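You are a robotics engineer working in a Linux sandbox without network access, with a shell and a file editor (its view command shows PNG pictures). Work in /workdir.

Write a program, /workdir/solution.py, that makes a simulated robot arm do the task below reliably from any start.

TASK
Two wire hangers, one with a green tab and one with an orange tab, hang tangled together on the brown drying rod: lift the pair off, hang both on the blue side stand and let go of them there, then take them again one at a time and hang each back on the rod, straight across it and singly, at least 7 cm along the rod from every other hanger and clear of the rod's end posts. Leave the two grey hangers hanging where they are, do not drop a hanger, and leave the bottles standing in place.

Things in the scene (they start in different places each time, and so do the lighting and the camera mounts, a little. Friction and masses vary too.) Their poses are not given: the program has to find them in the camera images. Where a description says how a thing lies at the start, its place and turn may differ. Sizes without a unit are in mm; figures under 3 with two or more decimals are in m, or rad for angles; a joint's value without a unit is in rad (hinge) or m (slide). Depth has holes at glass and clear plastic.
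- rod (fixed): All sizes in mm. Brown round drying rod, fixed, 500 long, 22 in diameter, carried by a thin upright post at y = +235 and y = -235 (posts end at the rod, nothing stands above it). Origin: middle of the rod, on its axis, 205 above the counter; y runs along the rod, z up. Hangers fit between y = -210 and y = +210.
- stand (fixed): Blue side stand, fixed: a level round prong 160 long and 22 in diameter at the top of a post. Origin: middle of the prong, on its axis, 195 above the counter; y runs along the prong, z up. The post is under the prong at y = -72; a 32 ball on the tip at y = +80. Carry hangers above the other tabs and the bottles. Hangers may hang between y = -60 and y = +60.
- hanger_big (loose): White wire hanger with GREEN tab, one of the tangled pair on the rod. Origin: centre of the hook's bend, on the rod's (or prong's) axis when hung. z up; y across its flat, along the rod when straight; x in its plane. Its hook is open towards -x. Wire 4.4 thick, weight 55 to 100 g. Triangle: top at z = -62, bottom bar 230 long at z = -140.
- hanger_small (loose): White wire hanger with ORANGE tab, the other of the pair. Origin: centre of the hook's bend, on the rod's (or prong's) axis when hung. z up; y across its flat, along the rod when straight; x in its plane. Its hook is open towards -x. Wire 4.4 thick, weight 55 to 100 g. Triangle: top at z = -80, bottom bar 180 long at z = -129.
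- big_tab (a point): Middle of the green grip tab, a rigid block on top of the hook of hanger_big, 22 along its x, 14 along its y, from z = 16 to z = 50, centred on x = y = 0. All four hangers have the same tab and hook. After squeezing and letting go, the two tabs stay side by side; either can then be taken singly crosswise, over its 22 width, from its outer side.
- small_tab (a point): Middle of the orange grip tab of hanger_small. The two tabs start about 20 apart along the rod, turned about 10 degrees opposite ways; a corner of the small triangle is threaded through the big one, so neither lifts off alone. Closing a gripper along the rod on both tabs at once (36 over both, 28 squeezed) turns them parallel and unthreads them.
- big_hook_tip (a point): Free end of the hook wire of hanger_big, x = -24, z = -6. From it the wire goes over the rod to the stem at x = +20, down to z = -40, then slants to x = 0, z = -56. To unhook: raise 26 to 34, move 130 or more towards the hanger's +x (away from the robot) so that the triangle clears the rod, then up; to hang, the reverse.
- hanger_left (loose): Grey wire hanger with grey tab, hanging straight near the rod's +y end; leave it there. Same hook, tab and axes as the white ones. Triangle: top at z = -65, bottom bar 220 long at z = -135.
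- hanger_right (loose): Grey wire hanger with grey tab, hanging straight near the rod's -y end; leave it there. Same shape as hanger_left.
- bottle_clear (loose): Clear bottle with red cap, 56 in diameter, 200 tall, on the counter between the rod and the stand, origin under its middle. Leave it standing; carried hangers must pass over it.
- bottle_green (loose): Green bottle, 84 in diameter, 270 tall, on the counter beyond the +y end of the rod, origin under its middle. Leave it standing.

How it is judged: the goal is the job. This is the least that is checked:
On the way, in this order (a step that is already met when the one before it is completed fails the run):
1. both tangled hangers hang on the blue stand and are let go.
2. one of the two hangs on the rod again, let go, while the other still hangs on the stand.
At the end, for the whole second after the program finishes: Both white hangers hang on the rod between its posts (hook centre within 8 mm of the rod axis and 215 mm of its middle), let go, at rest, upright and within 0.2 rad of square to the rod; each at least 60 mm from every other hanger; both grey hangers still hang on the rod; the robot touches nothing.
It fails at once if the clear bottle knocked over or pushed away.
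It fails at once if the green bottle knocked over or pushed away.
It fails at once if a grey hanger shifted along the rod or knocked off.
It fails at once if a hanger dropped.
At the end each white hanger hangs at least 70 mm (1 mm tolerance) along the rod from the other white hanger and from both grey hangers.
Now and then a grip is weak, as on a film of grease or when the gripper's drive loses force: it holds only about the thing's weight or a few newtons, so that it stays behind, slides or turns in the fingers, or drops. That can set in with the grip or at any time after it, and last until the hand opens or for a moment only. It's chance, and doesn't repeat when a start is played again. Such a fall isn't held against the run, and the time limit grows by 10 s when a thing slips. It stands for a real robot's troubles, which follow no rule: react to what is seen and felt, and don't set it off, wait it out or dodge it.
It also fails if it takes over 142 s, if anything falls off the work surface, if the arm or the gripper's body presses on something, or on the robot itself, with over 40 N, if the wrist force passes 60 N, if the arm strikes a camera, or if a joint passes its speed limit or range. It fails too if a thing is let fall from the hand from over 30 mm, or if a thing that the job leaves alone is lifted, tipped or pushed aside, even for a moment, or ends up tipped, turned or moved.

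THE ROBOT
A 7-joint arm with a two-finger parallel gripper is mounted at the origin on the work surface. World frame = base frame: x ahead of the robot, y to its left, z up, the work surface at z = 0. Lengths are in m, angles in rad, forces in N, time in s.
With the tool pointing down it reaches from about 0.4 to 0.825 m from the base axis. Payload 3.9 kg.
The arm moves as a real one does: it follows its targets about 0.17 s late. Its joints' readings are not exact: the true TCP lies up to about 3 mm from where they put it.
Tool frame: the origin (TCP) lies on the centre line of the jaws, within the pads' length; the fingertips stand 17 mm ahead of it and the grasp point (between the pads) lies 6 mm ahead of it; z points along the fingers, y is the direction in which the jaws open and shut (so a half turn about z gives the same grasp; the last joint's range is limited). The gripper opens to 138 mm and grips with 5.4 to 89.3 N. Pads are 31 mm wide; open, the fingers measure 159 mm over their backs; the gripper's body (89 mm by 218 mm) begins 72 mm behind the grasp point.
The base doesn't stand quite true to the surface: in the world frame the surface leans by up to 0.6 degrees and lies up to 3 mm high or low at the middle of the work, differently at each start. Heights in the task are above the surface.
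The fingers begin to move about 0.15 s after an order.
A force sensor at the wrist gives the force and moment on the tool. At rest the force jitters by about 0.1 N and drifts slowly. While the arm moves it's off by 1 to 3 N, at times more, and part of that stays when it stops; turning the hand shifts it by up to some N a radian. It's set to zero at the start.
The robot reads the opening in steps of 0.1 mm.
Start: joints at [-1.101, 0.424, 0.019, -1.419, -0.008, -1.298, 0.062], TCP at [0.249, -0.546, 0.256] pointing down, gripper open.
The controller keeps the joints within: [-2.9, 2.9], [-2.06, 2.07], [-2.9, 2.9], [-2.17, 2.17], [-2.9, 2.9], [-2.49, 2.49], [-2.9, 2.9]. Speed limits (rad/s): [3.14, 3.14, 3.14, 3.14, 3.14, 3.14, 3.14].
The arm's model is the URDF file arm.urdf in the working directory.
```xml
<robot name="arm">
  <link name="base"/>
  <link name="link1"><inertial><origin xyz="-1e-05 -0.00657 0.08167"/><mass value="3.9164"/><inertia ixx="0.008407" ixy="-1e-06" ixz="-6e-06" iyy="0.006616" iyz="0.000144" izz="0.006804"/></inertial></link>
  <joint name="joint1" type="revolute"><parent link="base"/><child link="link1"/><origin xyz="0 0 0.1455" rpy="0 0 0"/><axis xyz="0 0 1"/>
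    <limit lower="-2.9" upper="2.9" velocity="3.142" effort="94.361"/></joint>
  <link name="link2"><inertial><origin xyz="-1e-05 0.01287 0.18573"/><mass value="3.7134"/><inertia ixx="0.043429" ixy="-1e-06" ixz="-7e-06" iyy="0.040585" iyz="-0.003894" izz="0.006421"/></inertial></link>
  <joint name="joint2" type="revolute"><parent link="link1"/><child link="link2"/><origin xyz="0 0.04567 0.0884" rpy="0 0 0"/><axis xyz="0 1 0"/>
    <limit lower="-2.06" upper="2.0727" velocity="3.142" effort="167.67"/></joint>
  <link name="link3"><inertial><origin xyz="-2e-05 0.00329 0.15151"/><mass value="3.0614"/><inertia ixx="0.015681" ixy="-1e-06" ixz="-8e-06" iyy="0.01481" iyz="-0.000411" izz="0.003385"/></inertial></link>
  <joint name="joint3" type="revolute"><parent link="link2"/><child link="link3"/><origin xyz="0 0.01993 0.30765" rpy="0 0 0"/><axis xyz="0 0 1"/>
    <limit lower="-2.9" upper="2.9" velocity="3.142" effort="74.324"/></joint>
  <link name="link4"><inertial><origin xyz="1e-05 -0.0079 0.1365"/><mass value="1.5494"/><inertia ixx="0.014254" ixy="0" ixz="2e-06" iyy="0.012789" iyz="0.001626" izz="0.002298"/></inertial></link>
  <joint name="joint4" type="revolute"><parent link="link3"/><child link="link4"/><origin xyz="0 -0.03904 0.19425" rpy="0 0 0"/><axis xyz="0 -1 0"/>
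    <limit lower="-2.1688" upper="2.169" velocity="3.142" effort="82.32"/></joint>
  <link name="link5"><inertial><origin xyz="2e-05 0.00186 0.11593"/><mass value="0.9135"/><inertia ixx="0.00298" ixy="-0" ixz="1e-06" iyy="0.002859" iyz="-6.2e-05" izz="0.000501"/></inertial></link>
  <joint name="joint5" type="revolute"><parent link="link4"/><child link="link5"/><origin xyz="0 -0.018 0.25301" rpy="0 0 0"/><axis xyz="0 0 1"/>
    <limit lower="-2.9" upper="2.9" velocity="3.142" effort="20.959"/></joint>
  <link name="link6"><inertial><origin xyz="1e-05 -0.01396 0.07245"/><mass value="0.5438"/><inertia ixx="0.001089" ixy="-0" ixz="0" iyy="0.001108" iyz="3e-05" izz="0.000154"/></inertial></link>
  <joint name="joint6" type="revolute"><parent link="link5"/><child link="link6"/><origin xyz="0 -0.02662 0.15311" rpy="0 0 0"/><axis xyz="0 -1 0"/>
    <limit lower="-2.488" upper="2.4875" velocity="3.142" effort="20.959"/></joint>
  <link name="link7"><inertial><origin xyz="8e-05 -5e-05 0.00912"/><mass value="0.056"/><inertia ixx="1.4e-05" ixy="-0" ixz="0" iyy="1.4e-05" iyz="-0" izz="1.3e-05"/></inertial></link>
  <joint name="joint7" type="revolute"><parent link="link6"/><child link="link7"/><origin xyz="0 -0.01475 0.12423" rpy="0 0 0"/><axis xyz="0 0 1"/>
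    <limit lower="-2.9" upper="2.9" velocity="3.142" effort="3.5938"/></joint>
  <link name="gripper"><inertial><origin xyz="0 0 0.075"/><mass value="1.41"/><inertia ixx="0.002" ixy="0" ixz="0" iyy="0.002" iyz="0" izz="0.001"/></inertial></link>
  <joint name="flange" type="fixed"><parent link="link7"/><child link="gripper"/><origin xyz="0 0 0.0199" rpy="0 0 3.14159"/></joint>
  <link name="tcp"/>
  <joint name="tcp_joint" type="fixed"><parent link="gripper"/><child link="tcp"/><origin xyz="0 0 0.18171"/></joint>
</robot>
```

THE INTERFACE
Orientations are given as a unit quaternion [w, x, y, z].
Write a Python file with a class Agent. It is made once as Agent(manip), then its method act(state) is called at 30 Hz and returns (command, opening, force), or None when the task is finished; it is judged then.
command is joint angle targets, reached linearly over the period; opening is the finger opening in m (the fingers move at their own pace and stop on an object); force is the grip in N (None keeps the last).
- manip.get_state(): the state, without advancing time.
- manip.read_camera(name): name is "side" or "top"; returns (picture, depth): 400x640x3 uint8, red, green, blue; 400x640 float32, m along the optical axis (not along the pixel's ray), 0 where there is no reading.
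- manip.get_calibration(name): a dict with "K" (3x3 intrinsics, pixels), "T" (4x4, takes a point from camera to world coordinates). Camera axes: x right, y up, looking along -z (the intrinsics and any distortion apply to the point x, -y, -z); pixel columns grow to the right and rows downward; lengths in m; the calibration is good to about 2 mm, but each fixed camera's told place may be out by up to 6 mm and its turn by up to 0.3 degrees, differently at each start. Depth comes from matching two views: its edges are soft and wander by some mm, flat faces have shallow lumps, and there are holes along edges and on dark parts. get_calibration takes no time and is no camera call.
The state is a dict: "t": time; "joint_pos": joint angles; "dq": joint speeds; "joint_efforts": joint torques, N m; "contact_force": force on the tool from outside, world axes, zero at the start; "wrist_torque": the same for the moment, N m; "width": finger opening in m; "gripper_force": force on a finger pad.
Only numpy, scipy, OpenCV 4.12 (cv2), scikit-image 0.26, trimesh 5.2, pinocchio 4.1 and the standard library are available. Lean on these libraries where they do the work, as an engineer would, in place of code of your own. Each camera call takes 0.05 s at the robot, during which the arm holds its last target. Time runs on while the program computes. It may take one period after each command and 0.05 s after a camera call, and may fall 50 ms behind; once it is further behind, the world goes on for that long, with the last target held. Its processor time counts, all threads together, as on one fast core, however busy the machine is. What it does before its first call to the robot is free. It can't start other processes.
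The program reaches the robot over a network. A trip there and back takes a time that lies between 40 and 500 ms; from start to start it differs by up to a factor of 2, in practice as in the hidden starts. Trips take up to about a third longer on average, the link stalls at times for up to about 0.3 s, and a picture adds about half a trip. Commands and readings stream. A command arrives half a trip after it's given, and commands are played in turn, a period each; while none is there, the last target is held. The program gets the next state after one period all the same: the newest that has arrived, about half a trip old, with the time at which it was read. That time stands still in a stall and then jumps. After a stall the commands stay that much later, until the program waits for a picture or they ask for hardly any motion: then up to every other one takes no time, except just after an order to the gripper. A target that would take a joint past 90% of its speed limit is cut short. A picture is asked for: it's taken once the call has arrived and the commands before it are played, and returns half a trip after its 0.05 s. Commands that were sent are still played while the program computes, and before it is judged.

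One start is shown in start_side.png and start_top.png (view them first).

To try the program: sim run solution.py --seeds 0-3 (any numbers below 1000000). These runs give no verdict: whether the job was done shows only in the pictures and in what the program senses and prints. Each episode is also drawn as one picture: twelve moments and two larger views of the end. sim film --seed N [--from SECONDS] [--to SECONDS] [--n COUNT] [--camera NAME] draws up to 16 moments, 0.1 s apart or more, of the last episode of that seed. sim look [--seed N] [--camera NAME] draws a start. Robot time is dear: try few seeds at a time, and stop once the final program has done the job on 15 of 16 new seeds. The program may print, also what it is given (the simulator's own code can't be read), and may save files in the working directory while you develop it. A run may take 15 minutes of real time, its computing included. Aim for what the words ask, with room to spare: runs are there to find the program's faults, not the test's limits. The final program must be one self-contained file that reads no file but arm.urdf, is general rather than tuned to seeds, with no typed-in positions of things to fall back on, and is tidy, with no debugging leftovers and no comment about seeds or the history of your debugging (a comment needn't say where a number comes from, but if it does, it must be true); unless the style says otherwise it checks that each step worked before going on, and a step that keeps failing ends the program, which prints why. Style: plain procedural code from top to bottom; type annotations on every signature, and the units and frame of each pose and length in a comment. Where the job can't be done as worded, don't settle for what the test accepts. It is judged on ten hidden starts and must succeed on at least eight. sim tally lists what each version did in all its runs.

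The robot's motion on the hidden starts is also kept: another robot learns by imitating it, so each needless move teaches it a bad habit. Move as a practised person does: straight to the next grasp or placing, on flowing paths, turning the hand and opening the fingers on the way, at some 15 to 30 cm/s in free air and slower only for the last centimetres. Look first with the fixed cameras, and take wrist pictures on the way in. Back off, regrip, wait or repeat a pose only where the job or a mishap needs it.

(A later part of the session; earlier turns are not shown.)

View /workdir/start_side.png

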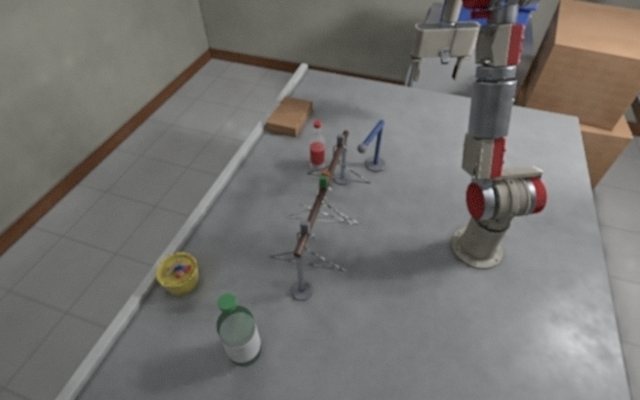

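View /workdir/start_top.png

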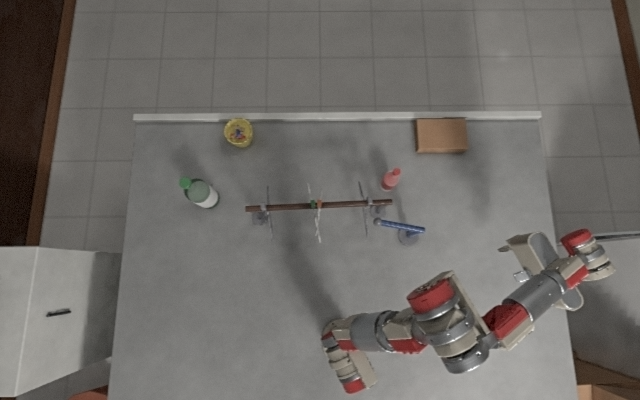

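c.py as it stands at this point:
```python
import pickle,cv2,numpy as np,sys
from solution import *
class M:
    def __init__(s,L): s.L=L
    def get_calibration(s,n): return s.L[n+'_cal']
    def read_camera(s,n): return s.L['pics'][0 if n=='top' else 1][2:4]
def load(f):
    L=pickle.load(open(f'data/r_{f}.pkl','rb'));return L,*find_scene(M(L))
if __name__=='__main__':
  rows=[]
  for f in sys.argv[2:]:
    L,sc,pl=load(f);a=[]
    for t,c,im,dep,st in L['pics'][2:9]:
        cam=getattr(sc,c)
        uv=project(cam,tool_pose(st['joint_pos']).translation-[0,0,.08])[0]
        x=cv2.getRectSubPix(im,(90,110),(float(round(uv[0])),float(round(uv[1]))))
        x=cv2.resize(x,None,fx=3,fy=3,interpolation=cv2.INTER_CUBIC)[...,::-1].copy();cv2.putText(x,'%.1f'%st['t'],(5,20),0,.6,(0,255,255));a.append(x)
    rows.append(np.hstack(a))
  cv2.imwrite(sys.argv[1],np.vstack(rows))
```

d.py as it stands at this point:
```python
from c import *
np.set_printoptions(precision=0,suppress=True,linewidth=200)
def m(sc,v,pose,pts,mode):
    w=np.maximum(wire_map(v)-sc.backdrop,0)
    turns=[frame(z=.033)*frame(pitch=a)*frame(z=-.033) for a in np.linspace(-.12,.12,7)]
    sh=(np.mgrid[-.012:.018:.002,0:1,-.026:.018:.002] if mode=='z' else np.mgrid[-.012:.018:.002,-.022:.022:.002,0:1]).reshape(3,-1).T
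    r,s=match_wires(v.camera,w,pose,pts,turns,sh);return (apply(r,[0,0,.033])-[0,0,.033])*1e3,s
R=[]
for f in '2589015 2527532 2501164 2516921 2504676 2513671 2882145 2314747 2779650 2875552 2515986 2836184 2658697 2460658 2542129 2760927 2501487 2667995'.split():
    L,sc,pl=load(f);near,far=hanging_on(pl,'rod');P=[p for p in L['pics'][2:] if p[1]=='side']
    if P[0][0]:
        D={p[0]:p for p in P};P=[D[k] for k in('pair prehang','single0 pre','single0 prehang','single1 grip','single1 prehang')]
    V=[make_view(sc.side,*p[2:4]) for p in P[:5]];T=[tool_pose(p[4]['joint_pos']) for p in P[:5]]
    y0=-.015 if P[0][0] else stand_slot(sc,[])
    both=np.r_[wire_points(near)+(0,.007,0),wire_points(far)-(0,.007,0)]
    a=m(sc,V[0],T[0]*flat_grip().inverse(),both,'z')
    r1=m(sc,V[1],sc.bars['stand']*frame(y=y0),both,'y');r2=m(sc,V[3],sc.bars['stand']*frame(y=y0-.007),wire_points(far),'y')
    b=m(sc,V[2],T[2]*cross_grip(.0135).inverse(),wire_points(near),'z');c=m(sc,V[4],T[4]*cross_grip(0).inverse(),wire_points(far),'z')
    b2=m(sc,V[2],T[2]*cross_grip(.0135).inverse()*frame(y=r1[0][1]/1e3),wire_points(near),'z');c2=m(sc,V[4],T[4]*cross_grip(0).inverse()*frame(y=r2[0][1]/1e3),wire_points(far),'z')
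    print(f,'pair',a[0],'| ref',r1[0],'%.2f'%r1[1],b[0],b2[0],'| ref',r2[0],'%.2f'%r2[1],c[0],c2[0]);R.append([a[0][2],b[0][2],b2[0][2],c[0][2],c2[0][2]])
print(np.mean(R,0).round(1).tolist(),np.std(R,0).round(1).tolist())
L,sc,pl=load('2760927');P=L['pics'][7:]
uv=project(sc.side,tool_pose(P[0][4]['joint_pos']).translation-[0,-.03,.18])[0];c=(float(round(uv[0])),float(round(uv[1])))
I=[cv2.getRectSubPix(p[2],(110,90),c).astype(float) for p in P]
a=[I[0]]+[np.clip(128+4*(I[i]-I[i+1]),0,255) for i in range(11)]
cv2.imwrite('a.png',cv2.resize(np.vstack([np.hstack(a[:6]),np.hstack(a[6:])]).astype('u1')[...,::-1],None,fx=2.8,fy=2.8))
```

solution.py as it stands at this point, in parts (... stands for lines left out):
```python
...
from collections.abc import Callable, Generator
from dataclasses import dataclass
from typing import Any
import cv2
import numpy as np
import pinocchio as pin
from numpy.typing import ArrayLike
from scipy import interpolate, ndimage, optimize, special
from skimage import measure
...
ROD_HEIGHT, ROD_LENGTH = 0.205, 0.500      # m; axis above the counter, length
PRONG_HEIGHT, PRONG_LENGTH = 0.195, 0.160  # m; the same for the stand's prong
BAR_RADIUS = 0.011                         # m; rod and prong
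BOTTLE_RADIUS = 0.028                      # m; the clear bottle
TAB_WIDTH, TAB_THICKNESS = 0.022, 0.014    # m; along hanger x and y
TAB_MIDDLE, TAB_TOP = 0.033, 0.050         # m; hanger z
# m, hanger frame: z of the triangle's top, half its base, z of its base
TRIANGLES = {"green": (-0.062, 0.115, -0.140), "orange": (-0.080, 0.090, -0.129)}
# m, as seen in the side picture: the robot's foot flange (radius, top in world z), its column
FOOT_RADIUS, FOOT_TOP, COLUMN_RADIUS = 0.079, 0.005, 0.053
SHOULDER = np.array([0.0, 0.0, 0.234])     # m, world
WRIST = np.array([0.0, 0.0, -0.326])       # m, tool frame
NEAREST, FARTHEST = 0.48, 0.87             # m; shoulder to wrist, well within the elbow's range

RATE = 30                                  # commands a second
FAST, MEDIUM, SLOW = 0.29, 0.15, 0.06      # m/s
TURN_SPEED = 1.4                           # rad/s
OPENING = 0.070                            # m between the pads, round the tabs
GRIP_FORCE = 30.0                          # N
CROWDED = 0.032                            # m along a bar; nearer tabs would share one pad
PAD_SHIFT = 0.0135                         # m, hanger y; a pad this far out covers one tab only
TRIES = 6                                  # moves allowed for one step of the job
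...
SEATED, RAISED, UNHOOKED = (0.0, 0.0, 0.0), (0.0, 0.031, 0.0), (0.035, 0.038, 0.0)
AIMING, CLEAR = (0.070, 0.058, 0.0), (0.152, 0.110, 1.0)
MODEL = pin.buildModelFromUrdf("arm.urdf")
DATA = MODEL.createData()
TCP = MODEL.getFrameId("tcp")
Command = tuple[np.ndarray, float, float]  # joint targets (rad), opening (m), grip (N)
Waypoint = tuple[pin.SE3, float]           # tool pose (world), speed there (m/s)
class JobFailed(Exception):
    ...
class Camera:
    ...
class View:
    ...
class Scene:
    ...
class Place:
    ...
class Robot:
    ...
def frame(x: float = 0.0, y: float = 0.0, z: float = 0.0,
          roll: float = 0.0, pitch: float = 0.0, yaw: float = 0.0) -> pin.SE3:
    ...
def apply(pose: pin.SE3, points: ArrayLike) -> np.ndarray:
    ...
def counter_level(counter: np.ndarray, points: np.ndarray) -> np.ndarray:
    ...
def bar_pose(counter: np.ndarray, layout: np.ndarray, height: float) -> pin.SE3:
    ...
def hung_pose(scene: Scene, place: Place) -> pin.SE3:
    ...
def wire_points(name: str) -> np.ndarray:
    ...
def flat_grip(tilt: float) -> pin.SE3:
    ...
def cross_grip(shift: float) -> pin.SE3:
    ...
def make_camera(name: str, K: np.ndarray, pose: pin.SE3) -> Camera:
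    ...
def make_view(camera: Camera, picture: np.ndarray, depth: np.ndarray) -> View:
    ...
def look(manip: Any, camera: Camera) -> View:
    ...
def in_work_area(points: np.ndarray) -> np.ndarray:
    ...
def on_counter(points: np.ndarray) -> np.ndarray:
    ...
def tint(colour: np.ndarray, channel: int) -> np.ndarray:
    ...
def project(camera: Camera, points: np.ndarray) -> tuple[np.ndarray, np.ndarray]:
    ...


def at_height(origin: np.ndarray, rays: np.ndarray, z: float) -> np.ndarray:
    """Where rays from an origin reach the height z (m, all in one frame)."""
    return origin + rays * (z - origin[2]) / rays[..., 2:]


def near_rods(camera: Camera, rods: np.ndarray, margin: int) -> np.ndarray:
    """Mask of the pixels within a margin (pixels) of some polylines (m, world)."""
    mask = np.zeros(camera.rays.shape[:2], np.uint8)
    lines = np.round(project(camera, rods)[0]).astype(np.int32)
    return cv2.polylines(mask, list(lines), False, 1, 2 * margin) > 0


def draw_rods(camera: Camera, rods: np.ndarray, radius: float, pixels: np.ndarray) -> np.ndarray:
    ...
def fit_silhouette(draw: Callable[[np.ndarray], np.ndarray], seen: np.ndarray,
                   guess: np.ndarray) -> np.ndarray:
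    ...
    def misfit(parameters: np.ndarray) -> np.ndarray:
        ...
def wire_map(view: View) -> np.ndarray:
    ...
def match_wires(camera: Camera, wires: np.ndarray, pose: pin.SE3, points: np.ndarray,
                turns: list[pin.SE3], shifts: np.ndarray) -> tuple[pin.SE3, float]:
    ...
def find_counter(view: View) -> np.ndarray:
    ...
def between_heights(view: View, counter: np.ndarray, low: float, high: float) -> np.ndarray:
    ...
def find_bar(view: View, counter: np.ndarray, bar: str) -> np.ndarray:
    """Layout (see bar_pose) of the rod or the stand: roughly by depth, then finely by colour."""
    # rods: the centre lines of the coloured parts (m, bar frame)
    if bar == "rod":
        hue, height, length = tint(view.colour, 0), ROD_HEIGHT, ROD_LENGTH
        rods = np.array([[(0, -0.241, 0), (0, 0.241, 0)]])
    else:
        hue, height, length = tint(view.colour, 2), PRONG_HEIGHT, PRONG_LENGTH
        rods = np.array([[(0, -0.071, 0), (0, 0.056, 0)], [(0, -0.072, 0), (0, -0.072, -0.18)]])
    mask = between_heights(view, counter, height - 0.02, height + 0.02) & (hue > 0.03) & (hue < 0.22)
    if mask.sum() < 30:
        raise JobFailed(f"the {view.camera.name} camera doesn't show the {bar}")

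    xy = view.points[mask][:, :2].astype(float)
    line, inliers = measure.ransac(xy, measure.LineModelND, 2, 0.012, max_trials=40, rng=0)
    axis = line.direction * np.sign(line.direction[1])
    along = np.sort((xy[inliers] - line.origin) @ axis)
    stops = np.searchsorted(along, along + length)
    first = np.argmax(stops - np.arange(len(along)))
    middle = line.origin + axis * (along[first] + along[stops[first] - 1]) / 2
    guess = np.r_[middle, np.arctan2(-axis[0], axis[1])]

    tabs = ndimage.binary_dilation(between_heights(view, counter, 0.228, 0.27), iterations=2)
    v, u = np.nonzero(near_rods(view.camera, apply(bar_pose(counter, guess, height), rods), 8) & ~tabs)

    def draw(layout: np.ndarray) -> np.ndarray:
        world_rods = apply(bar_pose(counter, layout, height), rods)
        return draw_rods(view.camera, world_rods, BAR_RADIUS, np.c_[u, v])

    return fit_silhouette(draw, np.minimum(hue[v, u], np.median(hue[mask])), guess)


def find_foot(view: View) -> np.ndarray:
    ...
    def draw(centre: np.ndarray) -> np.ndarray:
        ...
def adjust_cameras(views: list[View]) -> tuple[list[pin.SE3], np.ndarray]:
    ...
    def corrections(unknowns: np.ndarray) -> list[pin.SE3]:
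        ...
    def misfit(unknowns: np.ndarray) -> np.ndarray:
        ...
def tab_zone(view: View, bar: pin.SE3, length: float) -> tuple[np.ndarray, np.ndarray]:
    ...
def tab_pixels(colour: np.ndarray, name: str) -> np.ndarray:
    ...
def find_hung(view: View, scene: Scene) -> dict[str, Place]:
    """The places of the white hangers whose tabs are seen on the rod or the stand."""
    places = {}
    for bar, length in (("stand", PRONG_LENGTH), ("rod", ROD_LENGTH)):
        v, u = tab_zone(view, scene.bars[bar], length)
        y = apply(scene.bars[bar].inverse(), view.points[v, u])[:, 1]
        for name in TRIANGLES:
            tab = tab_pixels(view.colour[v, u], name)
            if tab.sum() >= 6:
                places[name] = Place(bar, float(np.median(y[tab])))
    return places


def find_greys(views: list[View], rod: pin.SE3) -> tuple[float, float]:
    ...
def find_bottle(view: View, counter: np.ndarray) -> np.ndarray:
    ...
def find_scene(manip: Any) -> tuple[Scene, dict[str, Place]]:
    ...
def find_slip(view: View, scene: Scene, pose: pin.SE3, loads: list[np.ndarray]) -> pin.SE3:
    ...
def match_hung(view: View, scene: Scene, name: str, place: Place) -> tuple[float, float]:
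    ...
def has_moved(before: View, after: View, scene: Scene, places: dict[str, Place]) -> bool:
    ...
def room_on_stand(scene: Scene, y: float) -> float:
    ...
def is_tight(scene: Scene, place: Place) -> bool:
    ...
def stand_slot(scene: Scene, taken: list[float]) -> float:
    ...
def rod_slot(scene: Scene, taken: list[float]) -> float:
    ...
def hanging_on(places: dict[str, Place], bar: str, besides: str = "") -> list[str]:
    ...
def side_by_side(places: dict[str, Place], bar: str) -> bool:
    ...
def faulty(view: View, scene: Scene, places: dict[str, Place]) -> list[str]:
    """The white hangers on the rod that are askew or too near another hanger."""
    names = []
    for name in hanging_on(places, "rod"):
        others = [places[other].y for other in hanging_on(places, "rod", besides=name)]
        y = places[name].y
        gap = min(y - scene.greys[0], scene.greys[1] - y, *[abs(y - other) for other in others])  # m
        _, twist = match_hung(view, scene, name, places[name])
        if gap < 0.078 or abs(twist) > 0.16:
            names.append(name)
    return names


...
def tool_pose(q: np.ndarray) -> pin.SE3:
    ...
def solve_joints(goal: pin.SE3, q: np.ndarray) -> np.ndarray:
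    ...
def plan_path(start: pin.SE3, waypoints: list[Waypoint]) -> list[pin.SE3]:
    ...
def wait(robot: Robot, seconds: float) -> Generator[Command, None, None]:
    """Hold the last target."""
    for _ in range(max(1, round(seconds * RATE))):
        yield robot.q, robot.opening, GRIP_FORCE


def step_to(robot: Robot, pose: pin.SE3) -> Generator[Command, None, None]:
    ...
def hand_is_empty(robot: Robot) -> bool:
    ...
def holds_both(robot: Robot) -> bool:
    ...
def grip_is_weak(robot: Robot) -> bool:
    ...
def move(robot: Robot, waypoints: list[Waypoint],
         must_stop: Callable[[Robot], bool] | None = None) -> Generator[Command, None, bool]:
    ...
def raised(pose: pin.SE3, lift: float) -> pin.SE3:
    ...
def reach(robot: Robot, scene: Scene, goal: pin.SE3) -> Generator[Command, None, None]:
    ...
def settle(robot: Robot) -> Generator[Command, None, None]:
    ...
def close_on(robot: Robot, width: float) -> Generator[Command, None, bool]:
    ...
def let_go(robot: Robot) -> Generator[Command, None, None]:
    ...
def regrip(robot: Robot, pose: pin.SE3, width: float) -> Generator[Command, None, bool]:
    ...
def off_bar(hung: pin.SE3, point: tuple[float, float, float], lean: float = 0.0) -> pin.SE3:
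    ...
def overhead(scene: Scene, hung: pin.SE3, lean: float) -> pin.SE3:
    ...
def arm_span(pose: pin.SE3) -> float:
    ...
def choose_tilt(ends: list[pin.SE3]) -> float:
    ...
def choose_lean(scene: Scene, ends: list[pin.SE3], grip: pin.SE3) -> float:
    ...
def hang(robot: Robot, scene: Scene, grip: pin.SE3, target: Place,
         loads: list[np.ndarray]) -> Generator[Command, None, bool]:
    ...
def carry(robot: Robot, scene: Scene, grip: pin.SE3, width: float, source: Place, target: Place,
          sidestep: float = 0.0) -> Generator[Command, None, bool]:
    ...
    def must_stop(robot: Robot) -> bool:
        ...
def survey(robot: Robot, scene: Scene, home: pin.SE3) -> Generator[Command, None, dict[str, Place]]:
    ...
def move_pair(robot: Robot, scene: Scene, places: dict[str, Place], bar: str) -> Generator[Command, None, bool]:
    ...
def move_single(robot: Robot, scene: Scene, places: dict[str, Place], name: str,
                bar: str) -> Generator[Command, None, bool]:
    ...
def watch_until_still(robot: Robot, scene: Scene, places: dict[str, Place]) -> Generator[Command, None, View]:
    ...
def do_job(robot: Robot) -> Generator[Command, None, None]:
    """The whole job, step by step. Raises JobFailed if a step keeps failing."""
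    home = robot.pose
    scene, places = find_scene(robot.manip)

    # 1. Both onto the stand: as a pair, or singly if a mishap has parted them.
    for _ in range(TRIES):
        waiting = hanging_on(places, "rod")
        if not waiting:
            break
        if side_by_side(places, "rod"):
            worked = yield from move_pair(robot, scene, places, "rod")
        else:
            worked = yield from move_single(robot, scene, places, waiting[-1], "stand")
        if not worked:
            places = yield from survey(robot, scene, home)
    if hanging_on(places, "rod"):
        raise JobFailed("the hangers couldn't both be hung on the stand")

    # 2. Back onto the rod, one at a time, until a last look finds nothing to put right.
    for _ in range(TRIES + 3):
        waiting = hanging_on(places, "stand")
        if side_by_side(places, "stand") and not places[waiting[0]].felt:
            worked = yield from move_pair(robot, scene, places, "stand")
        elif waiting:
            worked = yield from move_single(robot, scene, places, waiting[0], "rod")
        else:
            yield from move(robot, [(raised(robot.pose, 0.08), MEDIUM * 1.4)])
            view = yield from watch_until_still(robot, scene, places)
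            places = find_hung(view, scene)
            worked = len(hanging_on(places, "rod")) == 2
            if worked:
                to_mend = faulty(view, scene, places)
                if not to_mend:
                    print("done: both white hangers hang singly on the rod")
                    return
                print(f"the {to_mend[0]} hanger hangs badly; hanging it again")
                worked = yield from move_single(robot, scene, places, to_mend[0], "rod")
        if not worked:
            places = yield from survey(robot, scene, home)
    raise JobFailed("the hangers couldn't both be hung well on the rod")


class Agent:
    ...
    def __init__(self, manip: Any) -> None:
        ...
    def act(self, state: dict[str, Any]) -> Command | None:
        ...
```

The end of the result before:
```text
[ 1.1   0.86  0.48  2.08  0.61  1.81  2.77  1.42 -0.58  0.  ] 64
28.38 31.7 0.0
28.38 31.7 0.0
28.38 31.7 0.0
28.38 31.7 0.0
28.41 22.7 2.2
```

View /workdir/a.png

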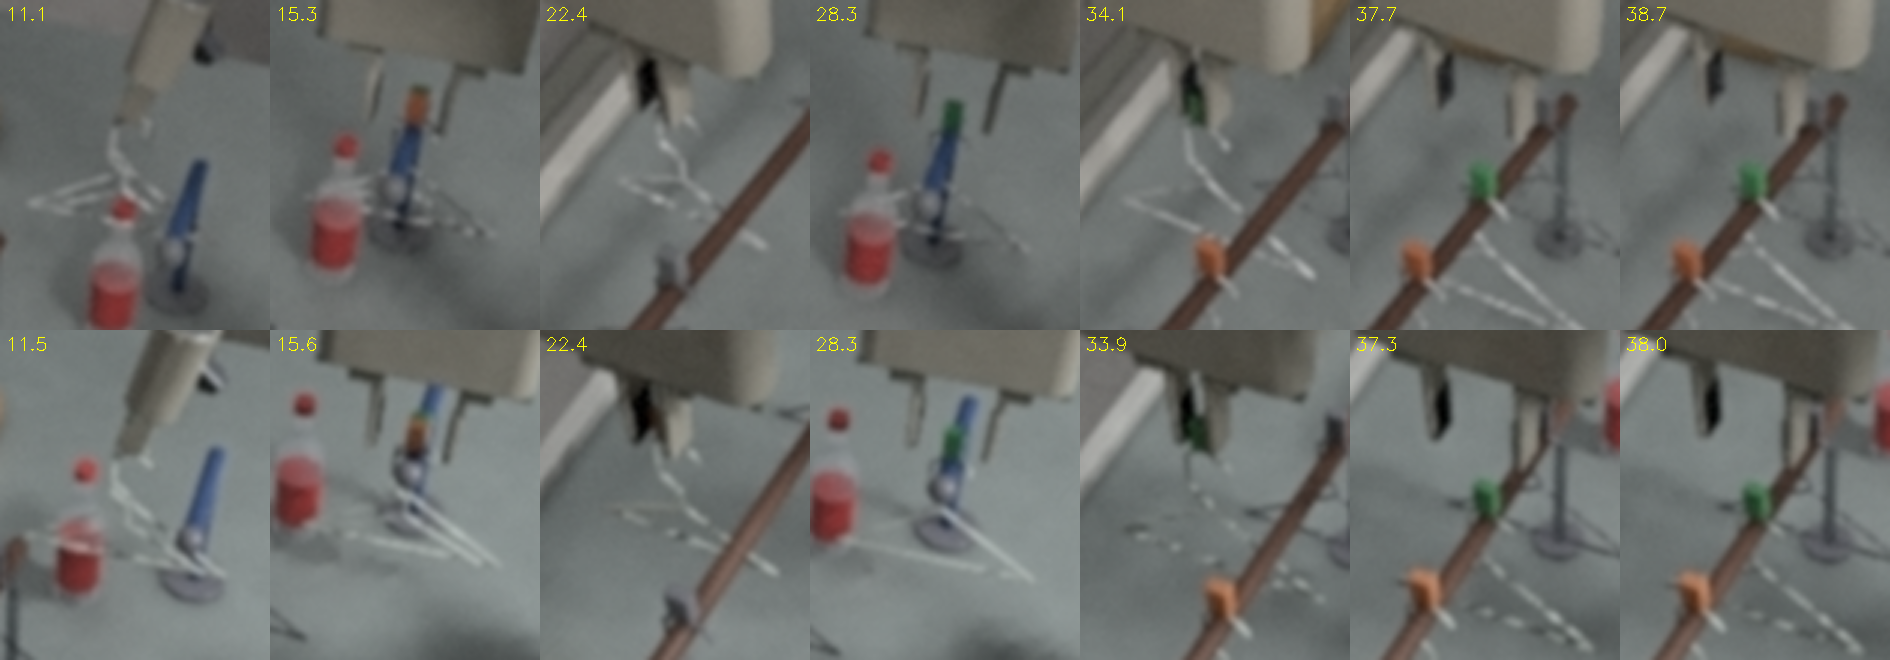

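```bash
cd /workdir; python - <<'E'
s=open('solution.py').read()
def rep(a,b,n=1):
    global s
    assert s.count(a)==n,(a,s.count(a))
    s=s.replace(a,b)
rep("# m, as seen in the side picture: the robot's foot flange (radius, top in world z), its column","# m; the robot's own foot: its flange's radius, world z of the flange's top, its column's radius")
rep("gap < 0.078","gap < 0.075")
rep("def near_rods(camera: Camera, rods: np.ndarray, margin","def near_lines(camera: Camera, lines: np.ndarray, margin")
rep('''    lines = np.round(project(camera, rods)[0]).astype(np.int32)
    return cv2.polylines(mask, list(lines)''','''    pixels = np.round(project(camera, lines)[0]).astype(np.int32)
    return cv2.polylines(mask, list(pixels)''')
s=s.replace("near_rods(","near_lines(")
rep('''    v, u = np.nonzero(near_lines(view.camera, apply(bar, [[(0, -length / 2, TAB_MIDDLE),
                                                          (0, length / 2, TAB_MIDDLE)]]), 9))
''','''    line = apply(bar, [[(0, -length / 2, TAB_MIDDLE), (0, length / 2, TAB_MIDDLE)]])
    v, u = np.nonzero(near_lines(view.camera, line, 9))
''')
rep('"""Hold the last target."""','"""Hold the last target, for one period at least."""')
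rep('''    home = robot.pose
''','''    home = robot.pose  # tool, world; both cameras see the scene with the arm here
''')
open('solution.py','w').write(s)
E
sed -n '/choosing places/,$p' solution.py; awk 'length>110' solution.py; wc -l solution.py
```

```text
# ---------------------------------------------------------------- choosing places

def room_on_stand(scene: Scene, y: float) -> float:
    """Gap (m) between the way on and off the prong at stand y (m) and what stands beside it."""
    stand = scene.bars["stand"].inverse()
    rod_end = [(0.0, along, 0.0) for along in np.arange(-ROD_LENGTH / 2, scene.greys[0], 0.01)]
    grey = [(x, scene.greys[0], 0.0) for x in (-0.11, 0.11)]
    # m, stand frame: x, y and radius of the stand's post, the bottle, the rod and its grey hanger
    obstacles = np.array([(0.0, -0.072, BAR_RADIUS), (*apply(stand, scene.bottle)[:2], BOTTLE_RADIUS),
                          *[(*p[:2], 0.0) for p in apply(stand * scene.bars["rod"], rod_end + grey)]])
    half = TRIANGLES["green"][1]
    beyond = obstacles[:, 0] - np.clip(obstacles[:, 0], -half, CLEAR[0] + half)
    return float((np.hypot(beyond, obstacles[:, 1] - y) - obstacles[:, 2]).min())


def is_tight(scene: Scene, place: Place) -> bool:
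    """Whether there is little room beside the way to a place."""
    return place.bar == "stand" and room_on_stand(scene, place.y) < 0.03


def stand_slot(scene: Scene, taken: list[float]) -> float:
    """Stand y (m) with most room beside it, away from taken ones (m); of equal ones, the middle."""
    slots = np.linspace(-0.048, 0.048, 49)
    room = [min(room_on_stand(scene, y), 0.06, *[abs(y - other) / 2 for other in taken]) for y in slots]
    return float(slots[np.argmax(room - 0.1 * np.abs(slots))])


def rod_slot(scene: Scene, taken: list[float]) -> float:
    """Rod y (m) for a hanger: the grey ones' gap in thirds, the far slot first, away from taken ones."""
    slots = np.linspace(scene.greys[1], scene.greys[0], 4)[1:3]
    return float(slots[np.argmax(np.abs(slots - taken[0])) if taken else 0])


def hanging_on(places: dict[str, Place], bar: str, besides: str = "") -> list[str]:
    """The names of the white hangers on a bar, from +y to -y."""
    found = sorted((-place.y, name) for name, place in places.items() if place.bar == bar)
    return [name for _, name in found if name != besides]


def side_by_side(places: dict[str, Place], bar: str) -> bool:
    """Whether both white hangers are on this bar, too close to grip one squarely."""
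    return len(hanging_on(places, bar)) == 2 and abs(places["green"].y - places["orange"].y) < CROWDED


def faulty(view: View, scene: Scene, places: dict[str, Place]) -> list[str]:
    """The white hangers on the rod that are askew or too near another hanger."""
    names = []
    for name in hanging_on(places, "rod"):
        others = [places[other].y for other in hanging_on(places, "rod", besides=name)]
        y = places[name].y
        gap = min(y - scene.greys[0], scene.greys[1] - y, *[abs(y - other) for other in others])  # m
        _, twist = match_hung(view, scene, name, places[name])
        if gap < 0.075 or abs(twist) > 0.16:
            names.append(name)
    return names


# ---------------------------------------------------------------- moving

def tool_pose(q: np.ndarray) -> pin.SE3:
    """World pose of the tool for joint angles (rad)."""
    pin.framesForwardKinematics(MODEL, DATA, np.asarray(q, float))
    return DATA.oMf[TCP].copy()


def solve_joints(goal: pin.SE3, q: np.ndarray) -> np.ndarray:
    """Joint angles (rad) near q for a tool pose (world), with the elbow drawn upright."""
    for _ in range(3):
        error = pin.log6(tool_pose(q).actInv(goal)).vector
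        jacobian = pin.computeFrameJacobian(MODEL, DATA, q, TCP)
        inverse = jacobian.T @ np.linalg.inv(jacobian @ jacobian.T + 1e-5 * np.eye(6))
        upright = -0.02 * q[2] * np.eye(7)[2]
        q = q + inverse @ (error - jacobian @ upright) + upright
    return q


def plan_path(start: pin.SE3, waypoints: list[Waypoint]) -> list[pin.SE3]:
    """Tool poses (world), one a period, from rest to rest along a spline that rounds the corners."""
    controls = np.array([np.r_[pose.translation, pin.log3(pose.rotation @ start.rotation.T), speed]
                         for pose, speed in [(start, waypoints[0][1]), *waypoints]])
    degree = min(2, len(waypoints))
    knots = np.pad(np.linspace(0, 1, len(controls) - degree + 1), degree, mode="edge")
    curve = interpolate.BSpline(knots, controls, degree)(np.linspace(0, 1, 300))
    steps = np.diff(curve, axis=0)
    times = np.r_[0, np.cumsum(np.maximum(np.linalg.norm(steps[:, :3], axis=1) / curve[1:, 6],
                                          np.linalg.norm(steps[:, 3:6], axis=1) / TURN_SPEED))]
    ticks = np.arange(-5, times[-1] * RATE + 6) / RATE
    timed = np.column_stack([np.interp(ticks, times, column) for column in curve.T[:6]])
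    smooth = ndimage.convolve1d(timed, np.hanning(13) / np.hanning(13).sum(), axis=0, mode="nearest")
    return [pin.SE3(pin.exp3(row[3:]) @ start.rotation, row[:3]) for row in smooth]


def wait(robot: Robot, seconds: float) -> Generator[Command, None, None]:
    """Hold the last target, for one period at least."""
    for _ in range(max(1, round(seconds * RATE))):
        yield robot.q, robot.opening, GRIP_FORCE


def step_to(robot: Robot, pose: pin.SE3) -> Generator[Command, None, None]:
    """Command a nearby tool pose (world) for one period."""
    q = solve_joints(pose, robot.q)
    if (np.abs(q - robot.q).max() > 2.6 / RATE or np.any(q < MODEL.lowerPositionLimit + 0.02)
            or np.any(q > MODEL.upperPositionLimit - 0.02)):
        raise JobFailed(f"the arm can't follow its path at {pose.translation.round(3)}")
    robot.q, robot.pose = q, pose
    yield robot.q, robot.opening, GRIP_FORCE


def hand_is_empty(robot: Robot) -> bool:
    """Whether the fingers have closed on nothing."""
    return robot.state["width"] < TAB_THICKNESS / 2


def holds_both(robot: Robot) -> bool:
    """Whether the fingers are too far apart for one tab held by its flats."""
    return robot.state["width"] > 1.5 * TAB_THICKNESS


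def grip_is_weak(robot: Robot) -> bool:
    """Whether the pads press with much less than the usual force."""
    return robot.state["gripper_force"] < GRIP_FORCE * 0.6


def move(robot: Robot, waypoints: list[Waypoint],
         must_stop: Callable[[Robot], bool] | None = None) -> Generator[Command, None, bool]:
    """Follow waypoints; brake along the path and return False if must_stop says so."""
    path = plan_path(robot.pose, waypoints)
    for tick, pose in enumerate(path):
        speed = np.linalg.norm(pose.translation - robot.pose.translation) * RATE  # m/s
        yield from step_to(robot, pose)
        if must_stop and must_stop(robot):
            slowing = np.linspace(1.0, 0.0, 3 + int(speed / 0.04))[1:]
            for later in np.minimum(tick + np.cumsum(slowing), len(path) - 1.001):
                before, after = path[int(later)], path[int(later) + 1]
                yield from step_to(robot, pin.SE3.Interpolate(before, after, later % 1))
            return False
    return True


def raised(pose: pin.SE3, lift: float) -> pin.SE3:
    """A pose (world) moved straight up by lift (m)."""
    return frame(z=lift) * pose


def reach(robot: Robot, scene: Scene, goal: pin.SE3) -> Generator[Command, None, None]:
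    """Bring the open hand down on a grip pose (world), passing over the tabs and the bottle."""
    robot.opening = OPENING
    here = robot.pose
    if np.linalg.norm(goal.translation - here.translation) < 0.04:
        yield from move(robot, [(raised(goal, 0.014), MEDIUM), (raised(goal, 0.010), SLOW), (goal, SLOW)])
        return
    cruise = scene.bars["rod"].translation[2] + TAB_TOP + 0.085  # m, world z of the tool
    waypoints = []
    if any(abs(apply(bar.inverse(), here.translation)[0]) < 0.06 for bar in scene.bars.values()):
        climb = max(cruise - here.translation[2], 0.0)
        waypoints = [(raised(here, 0.4 * climb), MEDIUM), (raised(here, climb), FAST)]
    yield from move(robot, waypoints + [(raised(goal, cruise - goal.translation[2]), FAST),
                                        (raised(goal, 0.04), MEDIUM), (goal, SLOW)])


def settle(robot: Robot) -> Generator[Command, None, None]:
    """Wait, for a second at most, until the tool is within 2.5 mm of its target."""
    for _ in range(RATE):
        if np.linalg.norm(tool_pose(robot.state["joint_pos"]).translation - robot.pose.translation) < 0.0025:
            return
        yield from wait(robot, 0)


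def close_on(robot: Robot, width: float) -> Generator[Command, None, bool]:
    """Close the fingers; True if they stop on something of this width (m)."""
    robot.opening = 0.0
    for _ in range(round(1.6 * RATE)):
        yield from wait(robot, 0)
        fits = abs(robot.state["width"] - width) < 0.003
        if fits and not grip_is_weak(robot):
            break
    if not fits:
        print(f"the fingers stopped at {robot.state['width'] * 1000:.0f} mm, not {width * 1000:.0f}")
    return fits


def let_go(robot: Robot) -> Generator[Command, None, None]:
    """Open the fingers, and stay until they are off the tab."""
    robot.opening = OPENING
    yield from wait(robot, 0.17)


def regrip(robot: Robot, pose: pin.SE3, width: float) -> Generator[Command, None, bool]:
    """Set the load back at a tool pose (world), open, and close again on its width (m)."""
    yield from move(robot, [(pose, SLOW)])
    yield from let_go(robot)
    for _ in range(RATE):
        if robot.state["width"] > width + 0.005:
            break
        yield from wait(robot, 0)
    return (yield from close_on(robot, width))


# ---------------------------------------------------------------- carrying hangers

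def off_bar(hung: pin.SE3, point: tuple[float, float, float], lean: float = 0.0) -> pin.SE3:
    """World pose of a hanger at a point of its way off the bar; lean (rad) swings it outward."""
    return hung * frame(pitch=-lean * point[2]) * frame(x=point[0], z=point[1])


def overhead(scene: Scene, hung: pin.SE3, lean: float) -> pin.SE3:
    """World pose of a hanger that has left the bar and risen 30 mm clear of the rod's tabs."""
    _, half, base = TRIANGLES["green"]
    z = scene.bars["rod"].translation[2] + TAB_TOP + 0.03 - base * np.cos(lean) + half * np.sin(lean)
    clear = off_bar(hung, CLEAR, lean)
    return raised(clear, z - clear.translation[2])


def arm_span(pose: pin.SE3) -> float:
    """Distance (m) from the shoulder to the wrist for a tool pose (world)."""
    return float(np.linalg.norm(apply(pose, WRIST) - SHOULDER))


def choose_tilt(ends: list[pin.SE3]) -> float:
    """A tilt (rad) for flat_grip that adds reach without cramping the arm at hung poses (world)."""
    for tilt in np.arange(0.25, 0.0, -0.05):
        if all(arm_span(hung * flat_grip(tilt)) > NEAREST for hung in ends):
            return float(tilt)
    return 0.0


def choose_lean(scene: Scene, ends: list[pin.SE3], grip: pin.SE3) -> float:
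    """The least lean (rad) that brings a carry between hung poses (world) within reach."""
    for lean in np.arange(0.0, 0.7, 0.03):
        if all(arm_span(overhead(scene, hung, lean) * grip) < FARTHEST for hung in ends):
            return float(lean)
    raise JobFailed("the way between the rod and the stand is out of reach")


def hang(robot: Robot, scene: Scene, grip: pin.SE3, target: Place,
         loads: list[np.ndarray]) -> Generator[Command, None, bool]:
    """From the aiming point: check the load (see find_slip), hook it on the bar and let go."""
    view = look(robot.manip, scene.side)
    held = tool_pose(robot.manip.get_state()["joint_pos"]) * grip.inverse()  # hanger, world
    slip = find_slip(view, scene, held, loads)
    hung, grip = hung_pose(scene, target), slip.inverse() * grip
    waypoints = [(off_bar(hung, UNHOOKED) * grip, MEDIUM), (off_bar(hung, RAISED) * grip, SLOW * 1.2),
                 (off_bar(hung, SEATED) * grip, SLOW * 0.7)]
    if not slip.isIdentity(1e-6):
        print("the hanger has moved in the fingers; aiming anew")
        waypoints.insert(0, (off_bar(hung, AIMING) * grip, SLOW))
    if not (yield from move(robot, waypoints, hand_is_empty)):
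        return False
    yield from wait(robot, 0.1)
    yield from let_go(robot)
    return True


def carry(robot: Robot, scene: Scene, grip: pin.SE3, width: float, source: Place, target: Place,
          sidestep: float = 0.0) -> Generator[Command, None, bool]:
    """Unhook the load and bring it to the target's aiming point; False if it was lost.

    grip is the tool in the hanger frame, width (m) the load's between the pads, and sidestep (m)
    how far along the bar it moves as it rises.
    """
    start, end = hung_pose(scene, source) * frame(y=sidestep), hung_pose(scene, target)
    way = [(off_bar(start, RAISED) * frame(y=-0.6 * sidestep), SLOW * 1.3),
           (off_bar(start, UNHOOKED), MEDIUM)]
    if source.bar != target.bar or abs(source.y - target.y) > 0.04:
        lean = choose_lean(scene, [start, end], grip)
        out, back = [MEDIUM * 0.8 if is_tight(scene, place) else FAST for place in (source, target)]
        way += [(off_bar(start, CLEAR, lean), out), (overhead(scene, start, lean), (out + FAST) / 2),
                (overhead(scene, end, lean), (back + FAST) / 2), (off_bar(end, CLEAR, lean), back * 0.8)]
    way.append((off_bar(end, AIMING), MEDIUM))
    seated = robot.pose

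    def must_stop(robot: Robot) -> bool:
        on_bar = np.linalg.norm(robot.pose.translation - seated.translation) < 0.013
        return hand_is_empty(robot) or (on_bar and grip_is_weak(robot))

    for _ in range(3):
        if (yield from move(robot, [(pose * grip, speed) for pose, speed in way], must_stop)):
            return True
        if hand_is_empty(robot):
            print("the load has slipped out of the fingers")
            return False
        print("the grip feels weak; taking it again")
        if not (yield from regrip(robot, seated, width)):
            return False
    return False


def survey(robot: Robot, scene: Scene, home: pin.SE3) -> Generator[Command, None, dict[str, Place]]:
    """After a mishap: withdraw the hand, to home (world) if it is in the way, and find both hangers."""
    print("looking for the hangers again")
    yield from let_go(robot)
    climb = max(scene.bars["rod"].translation[2] + 0.15 - robot.pose.translation[2], 0.0)  # m
    yield from move(robot, [(raised(robot.pose, climb), MEDIUM)])
    places = find_hung(look(robot.manip, scene.side), scene)
    if len(places) < 2:
        yield from move(robot, [(raised(home, 0.1), FAST)])
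        places = find_hung(look(robot.manip, scene.top), scene)
    for name in TRIANGLES:
        if name not in places:
            raise JobFailed(f"the {name} hanger is on neither the rod nor the stand")
    return places


# ---------------------------------------------------------------- the job

def move_pair(robot: Robot, scene: Scene, places: dict[str, Place], bar: str) -> Generator[Command, None, bool]:
    """Squeeze both tabs together, and leave the pair on the stand; updates places if it works."""
    names = hanging_on(places, bar)
    source = Place(bar, (places["green"].y + places["orange"].y) / 2)
    target = source if bar == "stand" else Place("stand", stand_slot(scene, []))
    grip = flat_grip(choose_tilt([hung_pose(scene, source), hung_pose(scene, target)]))
    offsets = dict(zip(names, (TAB_THICKNESS / 2, -TAB_THICKNESS / 2)))  # m, hanger y
    yield from reach(robot, scene, hung_pose(scene, source) * grip)
    yield from wait(robot, 0.1)
    if not (yield from close_on(robot, 2 * TAB_THICKNESS)):
        return False
    if bar == "stand":
        yield from let_go(robot)
    else:
        if not (yield from carry(robot, scene, grip, 2 * TAB_THICKNESS, source, target)):
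            return False
        if holds_both(robot):
            loads = [np.vstack([wire_points(name)[::2] + (0, offsets[name], 0) for name in names])]
        else:
            print("one of the pair was lost; hanging up the other")
            loads = [wire_points(name) for name in names]
        if not (yield from hang(robot, scene, grip, target, loads)) or not holds_both(robot):
            return False
    places.update({name: Place("stand", target.y + offsets[name], felt=True) for name in names})
    return True


def move_single(robot: Robot, scene: Scene, places: dict[str, Place], name: str,
                bar: str) -> Generator[Command, None, bool]:
    """Take one hanger crosswise and hang it on a bar; updates places if it works."""
    source = places[name]
    taken = [places[other].y for other in hanging_on(places, bar, besides=name)]
    target = Place(bar, (rod_slot if bar == "rod" else stand_slot)(scene, taken), felt=True)
    neighbours = [places[other].y for other in hanging_on(places, source.bar, besides=name)]
    neighbours += scene.greys if source.bar == "rod" else []
    outward = sum(np.sign(source.y - y) for y in neighbours if abs(source.y - y) < CROWDED)
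    grip = cross_grip(outward * PAD_SHIFT)
    yield from reach(robot, scene, hung_pose(scene, source) * grip)

    # The last hanger let go must be seen hanging. A grip beside another tab has to be exact, so
    # there the picture is taken while the arm settles; otherwise while the fingers close.
    if not outward:
        yield from wait(robot, 0.15)
        robot.opening = 0.0
        yield from wait(robot, 0)
    view = look(robot.manip, scene.side)
    seen = find_hung(view, scene)
    for other in [name] if outward else hanging_on(places, bar, besides=name):
        if places[other].felt and (other not in seen or abs(seen[other].y - places[other].y) > 0.02):
            print(f"the {other} hanger isn't seen where it was left")
            return False
    shift = 0.0  # m, hanger y: where the camera will see the hanger in the hand
    if outward:
        yield from settle(robot)
    else:
        shift, _ = match_hung(view, scene, name, source)
    if not (yield from close_on(robot, TAB_WIDTH)):
        return False
    if outward:
        # Closing across the bar has pulled the settled hand towards where the bar really is.
        across = scene.bars[source.bar].rotation[:, 0]
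        pull = across @ (tool_pose(robot.state["joint_pos"]).translation - robot.pose.translation)  # m
        scene.bars = {key: frame(*(pull * across)) * pose for key, pose in scene.bars.items()}

    sidestep = outward * 0.010  # m
    if source.bar == "stand" and room_on_stand(scene, source.y + sidestep) < 0.015:
        sidestep *= 0.2
    if not (yield from carry(robot, scene, grip, TAB_WIDTH, source, target, sidestep)):
        return False
    if not (yield from hang(robot, scene, grip, target, [wire_points(name) + (0, shift, 0)])):
        return False
    places[name] = target
    return True


def watch_until_still(robot: Robot, scene: Scene, places: dict[str, Place]) -> Generator[Command, None, View]:
    """Wait, for 12 s at most, until the hangers have stopped swinging; returns the last view."""
    deadline = robot.state["t"] + 12.0
    yield from wait(robot, 0.2)
    view, still = look(robot.manip, scene.side), 0
    while still < 2 and robot.state["t"] < deadline:
        yield from wait(robot, 0)
        before, view = view, look(robot.manip, scene.side)
        still = 0 if has_moved(before, view, scene, places) else still + 1
    return view


def do_job(robot: Robot) -> Generator[Command, None, None]:
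    """The whole job, step by step. Raises JobFailed if a step keeps failing."""
    home = robot.pose  # tool, world; both cameras see the scene with the arm here
    scene, places = find_scene(robot.manip)

    # 1. Both onto the stand: as a pair, or singly if a mishap has parted them.
    for _ in range(TRIES):
        waiting = hanging_on(places, "rod")
        if not waiting:
            break
        if side_by_side(places, "rod"):
            worked = yield from move_pair(robot, scene, places, "rod")
        else:
            worked = yield from move_single(robot, scene, places, waiting[-1], "stand")
        if not worked:
            places = yield from survey(robot, scene, home)
    if hanging_on(places, "rod"):
        raise JobFailed("the hangers couldn't both be hung on the stand")

    # 2. Back onto the rod, one at a time, until a last look finds nothing to put right.
    for _ in range(TRIES + 3):
        waiting = hanging_on(places, "stand")
        if side_by_side(places, "stand") and not places[waiting[0]].felt:
            worked = yield from move_pair(robot, scene, places, "stand")
        elif waiting:
            worked = yield from move_single(robot, scene, places, waiting[0], "rod")
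        else:
            yield from move(robot, [(raised(robot.pose, 0.08), MEDIUM * 1.4)])
            view = yield from watch_until_still(robot, scene, places)
            places = find_hung(view, scene)
            worked = len(hanging_on(places, "rod")) == 2
            if worked:
                to_mend = faulty(view, scene, places)
                if not to_mend:
                    print("done: both white hangers hang singly on the rod")
                    return
                print(f"the {to_mend[0]} hanger hangs badly; hanging it again")
                worked = yield from move_single(robot, scene, places, to_mend[0], "rod")
        if not worked:
            places = yield from survey(robot, scene, home)
    raise JobFailed("the hangers couldn't both be hung well on the rod")


class Agent:
    """Hands the job's commands to the robot, one a period."""

    def __init__(self, manip: Any) -> None:
        state = manip.get_state()
        q = np.array(state["joint_pos"], float)
        self.robot = Robot(manip, state, q, tool_pose(q), OPENING)
        self.commands = do_job(self.robot)

    def act(self, state: dict[str, Any]) -> Command | None:
        self.robot.state = state
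        try:
            return next(self.commands, None)
        except JobFailed as reason:
            print(f"giving up: {reason}")
            return None
def move_pair(robot: Robot, scene: Scene, places: dict[str, Place], bar: str) -> Generator[Command, None, bool]:
921 solution.py
```

```bash
cd /workdir; python - <<'E'
s=open('solution.py').read()
s=s.replace('''def move_pair(robot: Robot, scene: Scene, places: dict[str, Place], bar: str) -> Generator[Command, None, bool]:''','''def move_pair(robot: Robot, scene: Scene, places: dict[str, Place],
              bar: str) -> Generator[Command, None, bool]:''')
open('solution.py','w').write(s)
E
cat > n.py <<'E'
from c import *
import glob
for f in sorted(glob.glob('data/r_*')):
    L,sc,pl=load(f[7:-4]);near,far=hanging_on(pl,'rod')
    def cnt(p,bar,name):
        v=make_view(getattr(sc,p[1]),*p[2:4]);a,b=tab_zone(v,sc.bars[bar],.5 if bar=='rod' else .16);return int(tab_pixels(v.colour[a,b],name).sum())
    P=L['pics'];o=[[cnt(P[0],'rod',n) for n in(near,far)]]
    if len(P)>7:
        D={p[0]:p for p in P};p=D.get('single0 pre',P[3])
        o+=['pre',cnt(p,'stand',near),'end',[cnt(P[-1],'rod',n) for n in(near,far)],'false',[cnt(P[-1],'stand',n) for n in(near,far)],[cnt(P[0],'stand',n) for n in(near,far)]]
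    print(f,near,*o)
E
python n.py
```

```text
data/r_2314747.pkl orange [33, 32] pre 38 end [87, 55] false [0, 0] [0, 0]
data/r_2386100.pkl orange [39, 30] pre 55 end [64, 60] false [0, 0] [0, 0]
data/r_2426492.pkl orange [31, 21] pre 24 end [56, 57] false [0, 0] [0, 0]
data/r_2460658.pkl orange [26, 18] pre 26 end [66, 45] false [0, 0] [0, 0]
data/r_2501164.pkl green [26, 28] pre 27 end [59, 64] false [0, 0] [0, 0]
data/r_2501487.pkl orange [28, 30] pre 31 end [92, 51] false [0, 0] [0, 0]
data/r_2504676.pkl green [17, 21] pre 20 end [68, 52] false [0, 0] [0, 0]
data/r_2512363.pkl orange [33, 29] pre 30 end [0, 0] false [0, 38] [0, 0]
data/r_2513671.pkl orange [22, 16] pre 45 end [60, 47] false [0, 0] [0, 0]
data/r_2515986.pkl green [24, 28] pre 52 end [60, 73] false [0, 0] [0, 0]
data/r_2516921.pkl orange [27, 23] pre 24 end [69, 48] false [0, 0] [0, 0]
data/r_2527532.pkl green [24, 25] pre 50 end [70, 37] false [0, 0] [0, 0]
data/r_2533299.pkl orange [28, 21] pre 37 end [98, 49] false [0, 0] [0, 0]
data/r_2542129.pkl orange [22, 20] pre 22 end [71, 61] false [0, 0] [0, 0]
data/r_2544780.pkl orange [25, 19]
data/r_2589015.pkl green [18, 28] pre 0 end [22, 7] false [0, 0] [0, 0]
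data/r_2589486.pkl orange [38, 19]
data/r_2597233.pkl orange [20, 13] pre 44 end [78, 47] false [0, 0] [0, 0]
data/r_2651843.pkl green [30, 26] pre 35 end [21, 0] false [0, 0] [0, 0]
data/r_2658697.pkl orange [28, 21] pre 46 end [61, 63] false [0, 0] [0, 0]
data/r_2659049.pkl orange [24, 23] pre 39 end [78, 59] false [0, 0] [0, 0]
data/r_2667995.pkl orange [34, 26] pre 38 end [73, 56] false [0, 0] [0, 0]
data/r_2760927.pkl orange [28, 26] pre 38 end [75, 57] false [0, 0] [0, 0]
data/r_2779650.pkl green [19, 14] pre 39 end [54, 41] false [0, 0] [0, 0]
data/r_2836184.pkl orange [41, 33] pre 34 end [85, 55] false [0, 0] [0, 0]
data/r_2853783.pkl green [20, 23] pre 30 end [47, 67] false [0, 0] [0, 0]
data/r_2875552.pkl orange [31, 24] pre 12 end [82, 59] false [0, 0] [0, 0]
data/r_2882145.pkl orange [28, 22] pre 26 end [69, 47] false [0, 0] [0, 0]
```

```bash
cd /workdir; sed -i 's/if tab.sum() >= 6:/if tab.sum() >= 4:/' solution.py; sim run solution.py --seeds 1000-1007
```

```text
seed 1000: ran (54.23 s, 0.33 s of it while the program computed)
  peaks (forces smoothed over 0.04 s; joint_speed as a share of its limit): {'wrist_N': 5.72, 'joint_speed': 0.42}
  printed:
    the grip feels weak; taking it again
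    the grip feels weak; taking it again
    the grip feels weak; taking it again
    looking for the hangers again
    done: both white hangers hang singly on the rod
seed 1001: ran (39.13 s, 0.45 s of it while the program computed)
  peaks (forces smoothed over 0.04 s; joint_speed as a share of its limit): {'wrist_N': 6.35, 'joint_speed': 0.37}
  printed:
    done: both white hangers hang singly on the rod
seed 1002: ran (37.69 s, 0.15 s of it while the program computed)
  peaks (forces smoothed over 0.04 s; joint_speed as a share of its limit): {'wrist_N': 6.37, 'joint_speed': 0.39}
  printed:
    done: both white hangers hang singly on the rod
seed 1003: ran (40.22 s, 0.35 s of it while the program computed)
  peaks (forces smoothed over 0.04 s; joint_speed as a share of its limit): {'wrist_N': 5.63, 'joint_speed': 0.37}
  printed:
    the hanger has moved in the fingers; aiming anew
    done: both white hangers hang singly on the rod
seed 1004: ran (39.29 s)
  peaks (forces smoothed over 0.04 s; joint_speed as a share of its limit): {'wrist_N': 9.4, 'joint_speed': 0.52}
  printed:
    the grip feels weak; taking it again
    done: both white hangers hang singly on the rod
seed 1005: ran (39.72 s, 0.07 s of it while the program computed)
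  peaks (forces smoothed over 0.04 s; joint_speed as a share of its limit): {'wrist_N': 4.42, 'joint_speed': 0.35}
  printed:
    done: both white hangers hang singly on the rod
seed 1006: ran (35.81 s, 0.37 s of it while the program computed)
  peaks (forces smoothed over 0.04 s; joint_speed as a share of its limit): {'wrist_N': 8.41, 'joint_speed': 0.4}
  printed:
    done: both white hangers hang singly on the rod
seed 1007: ran (40.43 s, 0.35 s of it while the program computed)
  peaks (forces smoothed over 0.04 s; joint_speed as a share of its limit): {'wrist_N': 4.62, 'joint_speed': 0.36}
  printed:
    done: both white hangers hang singly on the rod
seed 1000 drawn, picture: /workdir/pics/film_45_1000.png
seed 1001 drawn, picture: /workdir/pics/film_45_1001.png
seed 1002 drawn, picture: /workdir/pics/film_45_1002.png
seed 1003 drawn, picture: /workdir/pics/film_45_1003.png
seed 1004 drawn, picture: /workdir/pics/film_45_1004.png
seed 1005 drawn, picture: /workdir/pics/film_45_1005.png
seed 1006 drawn, picture: /workdir/pics/film_45_1006.png
seed 1007 drawn, picture: /workdir/pics/film_45_1007.png
8 run
```

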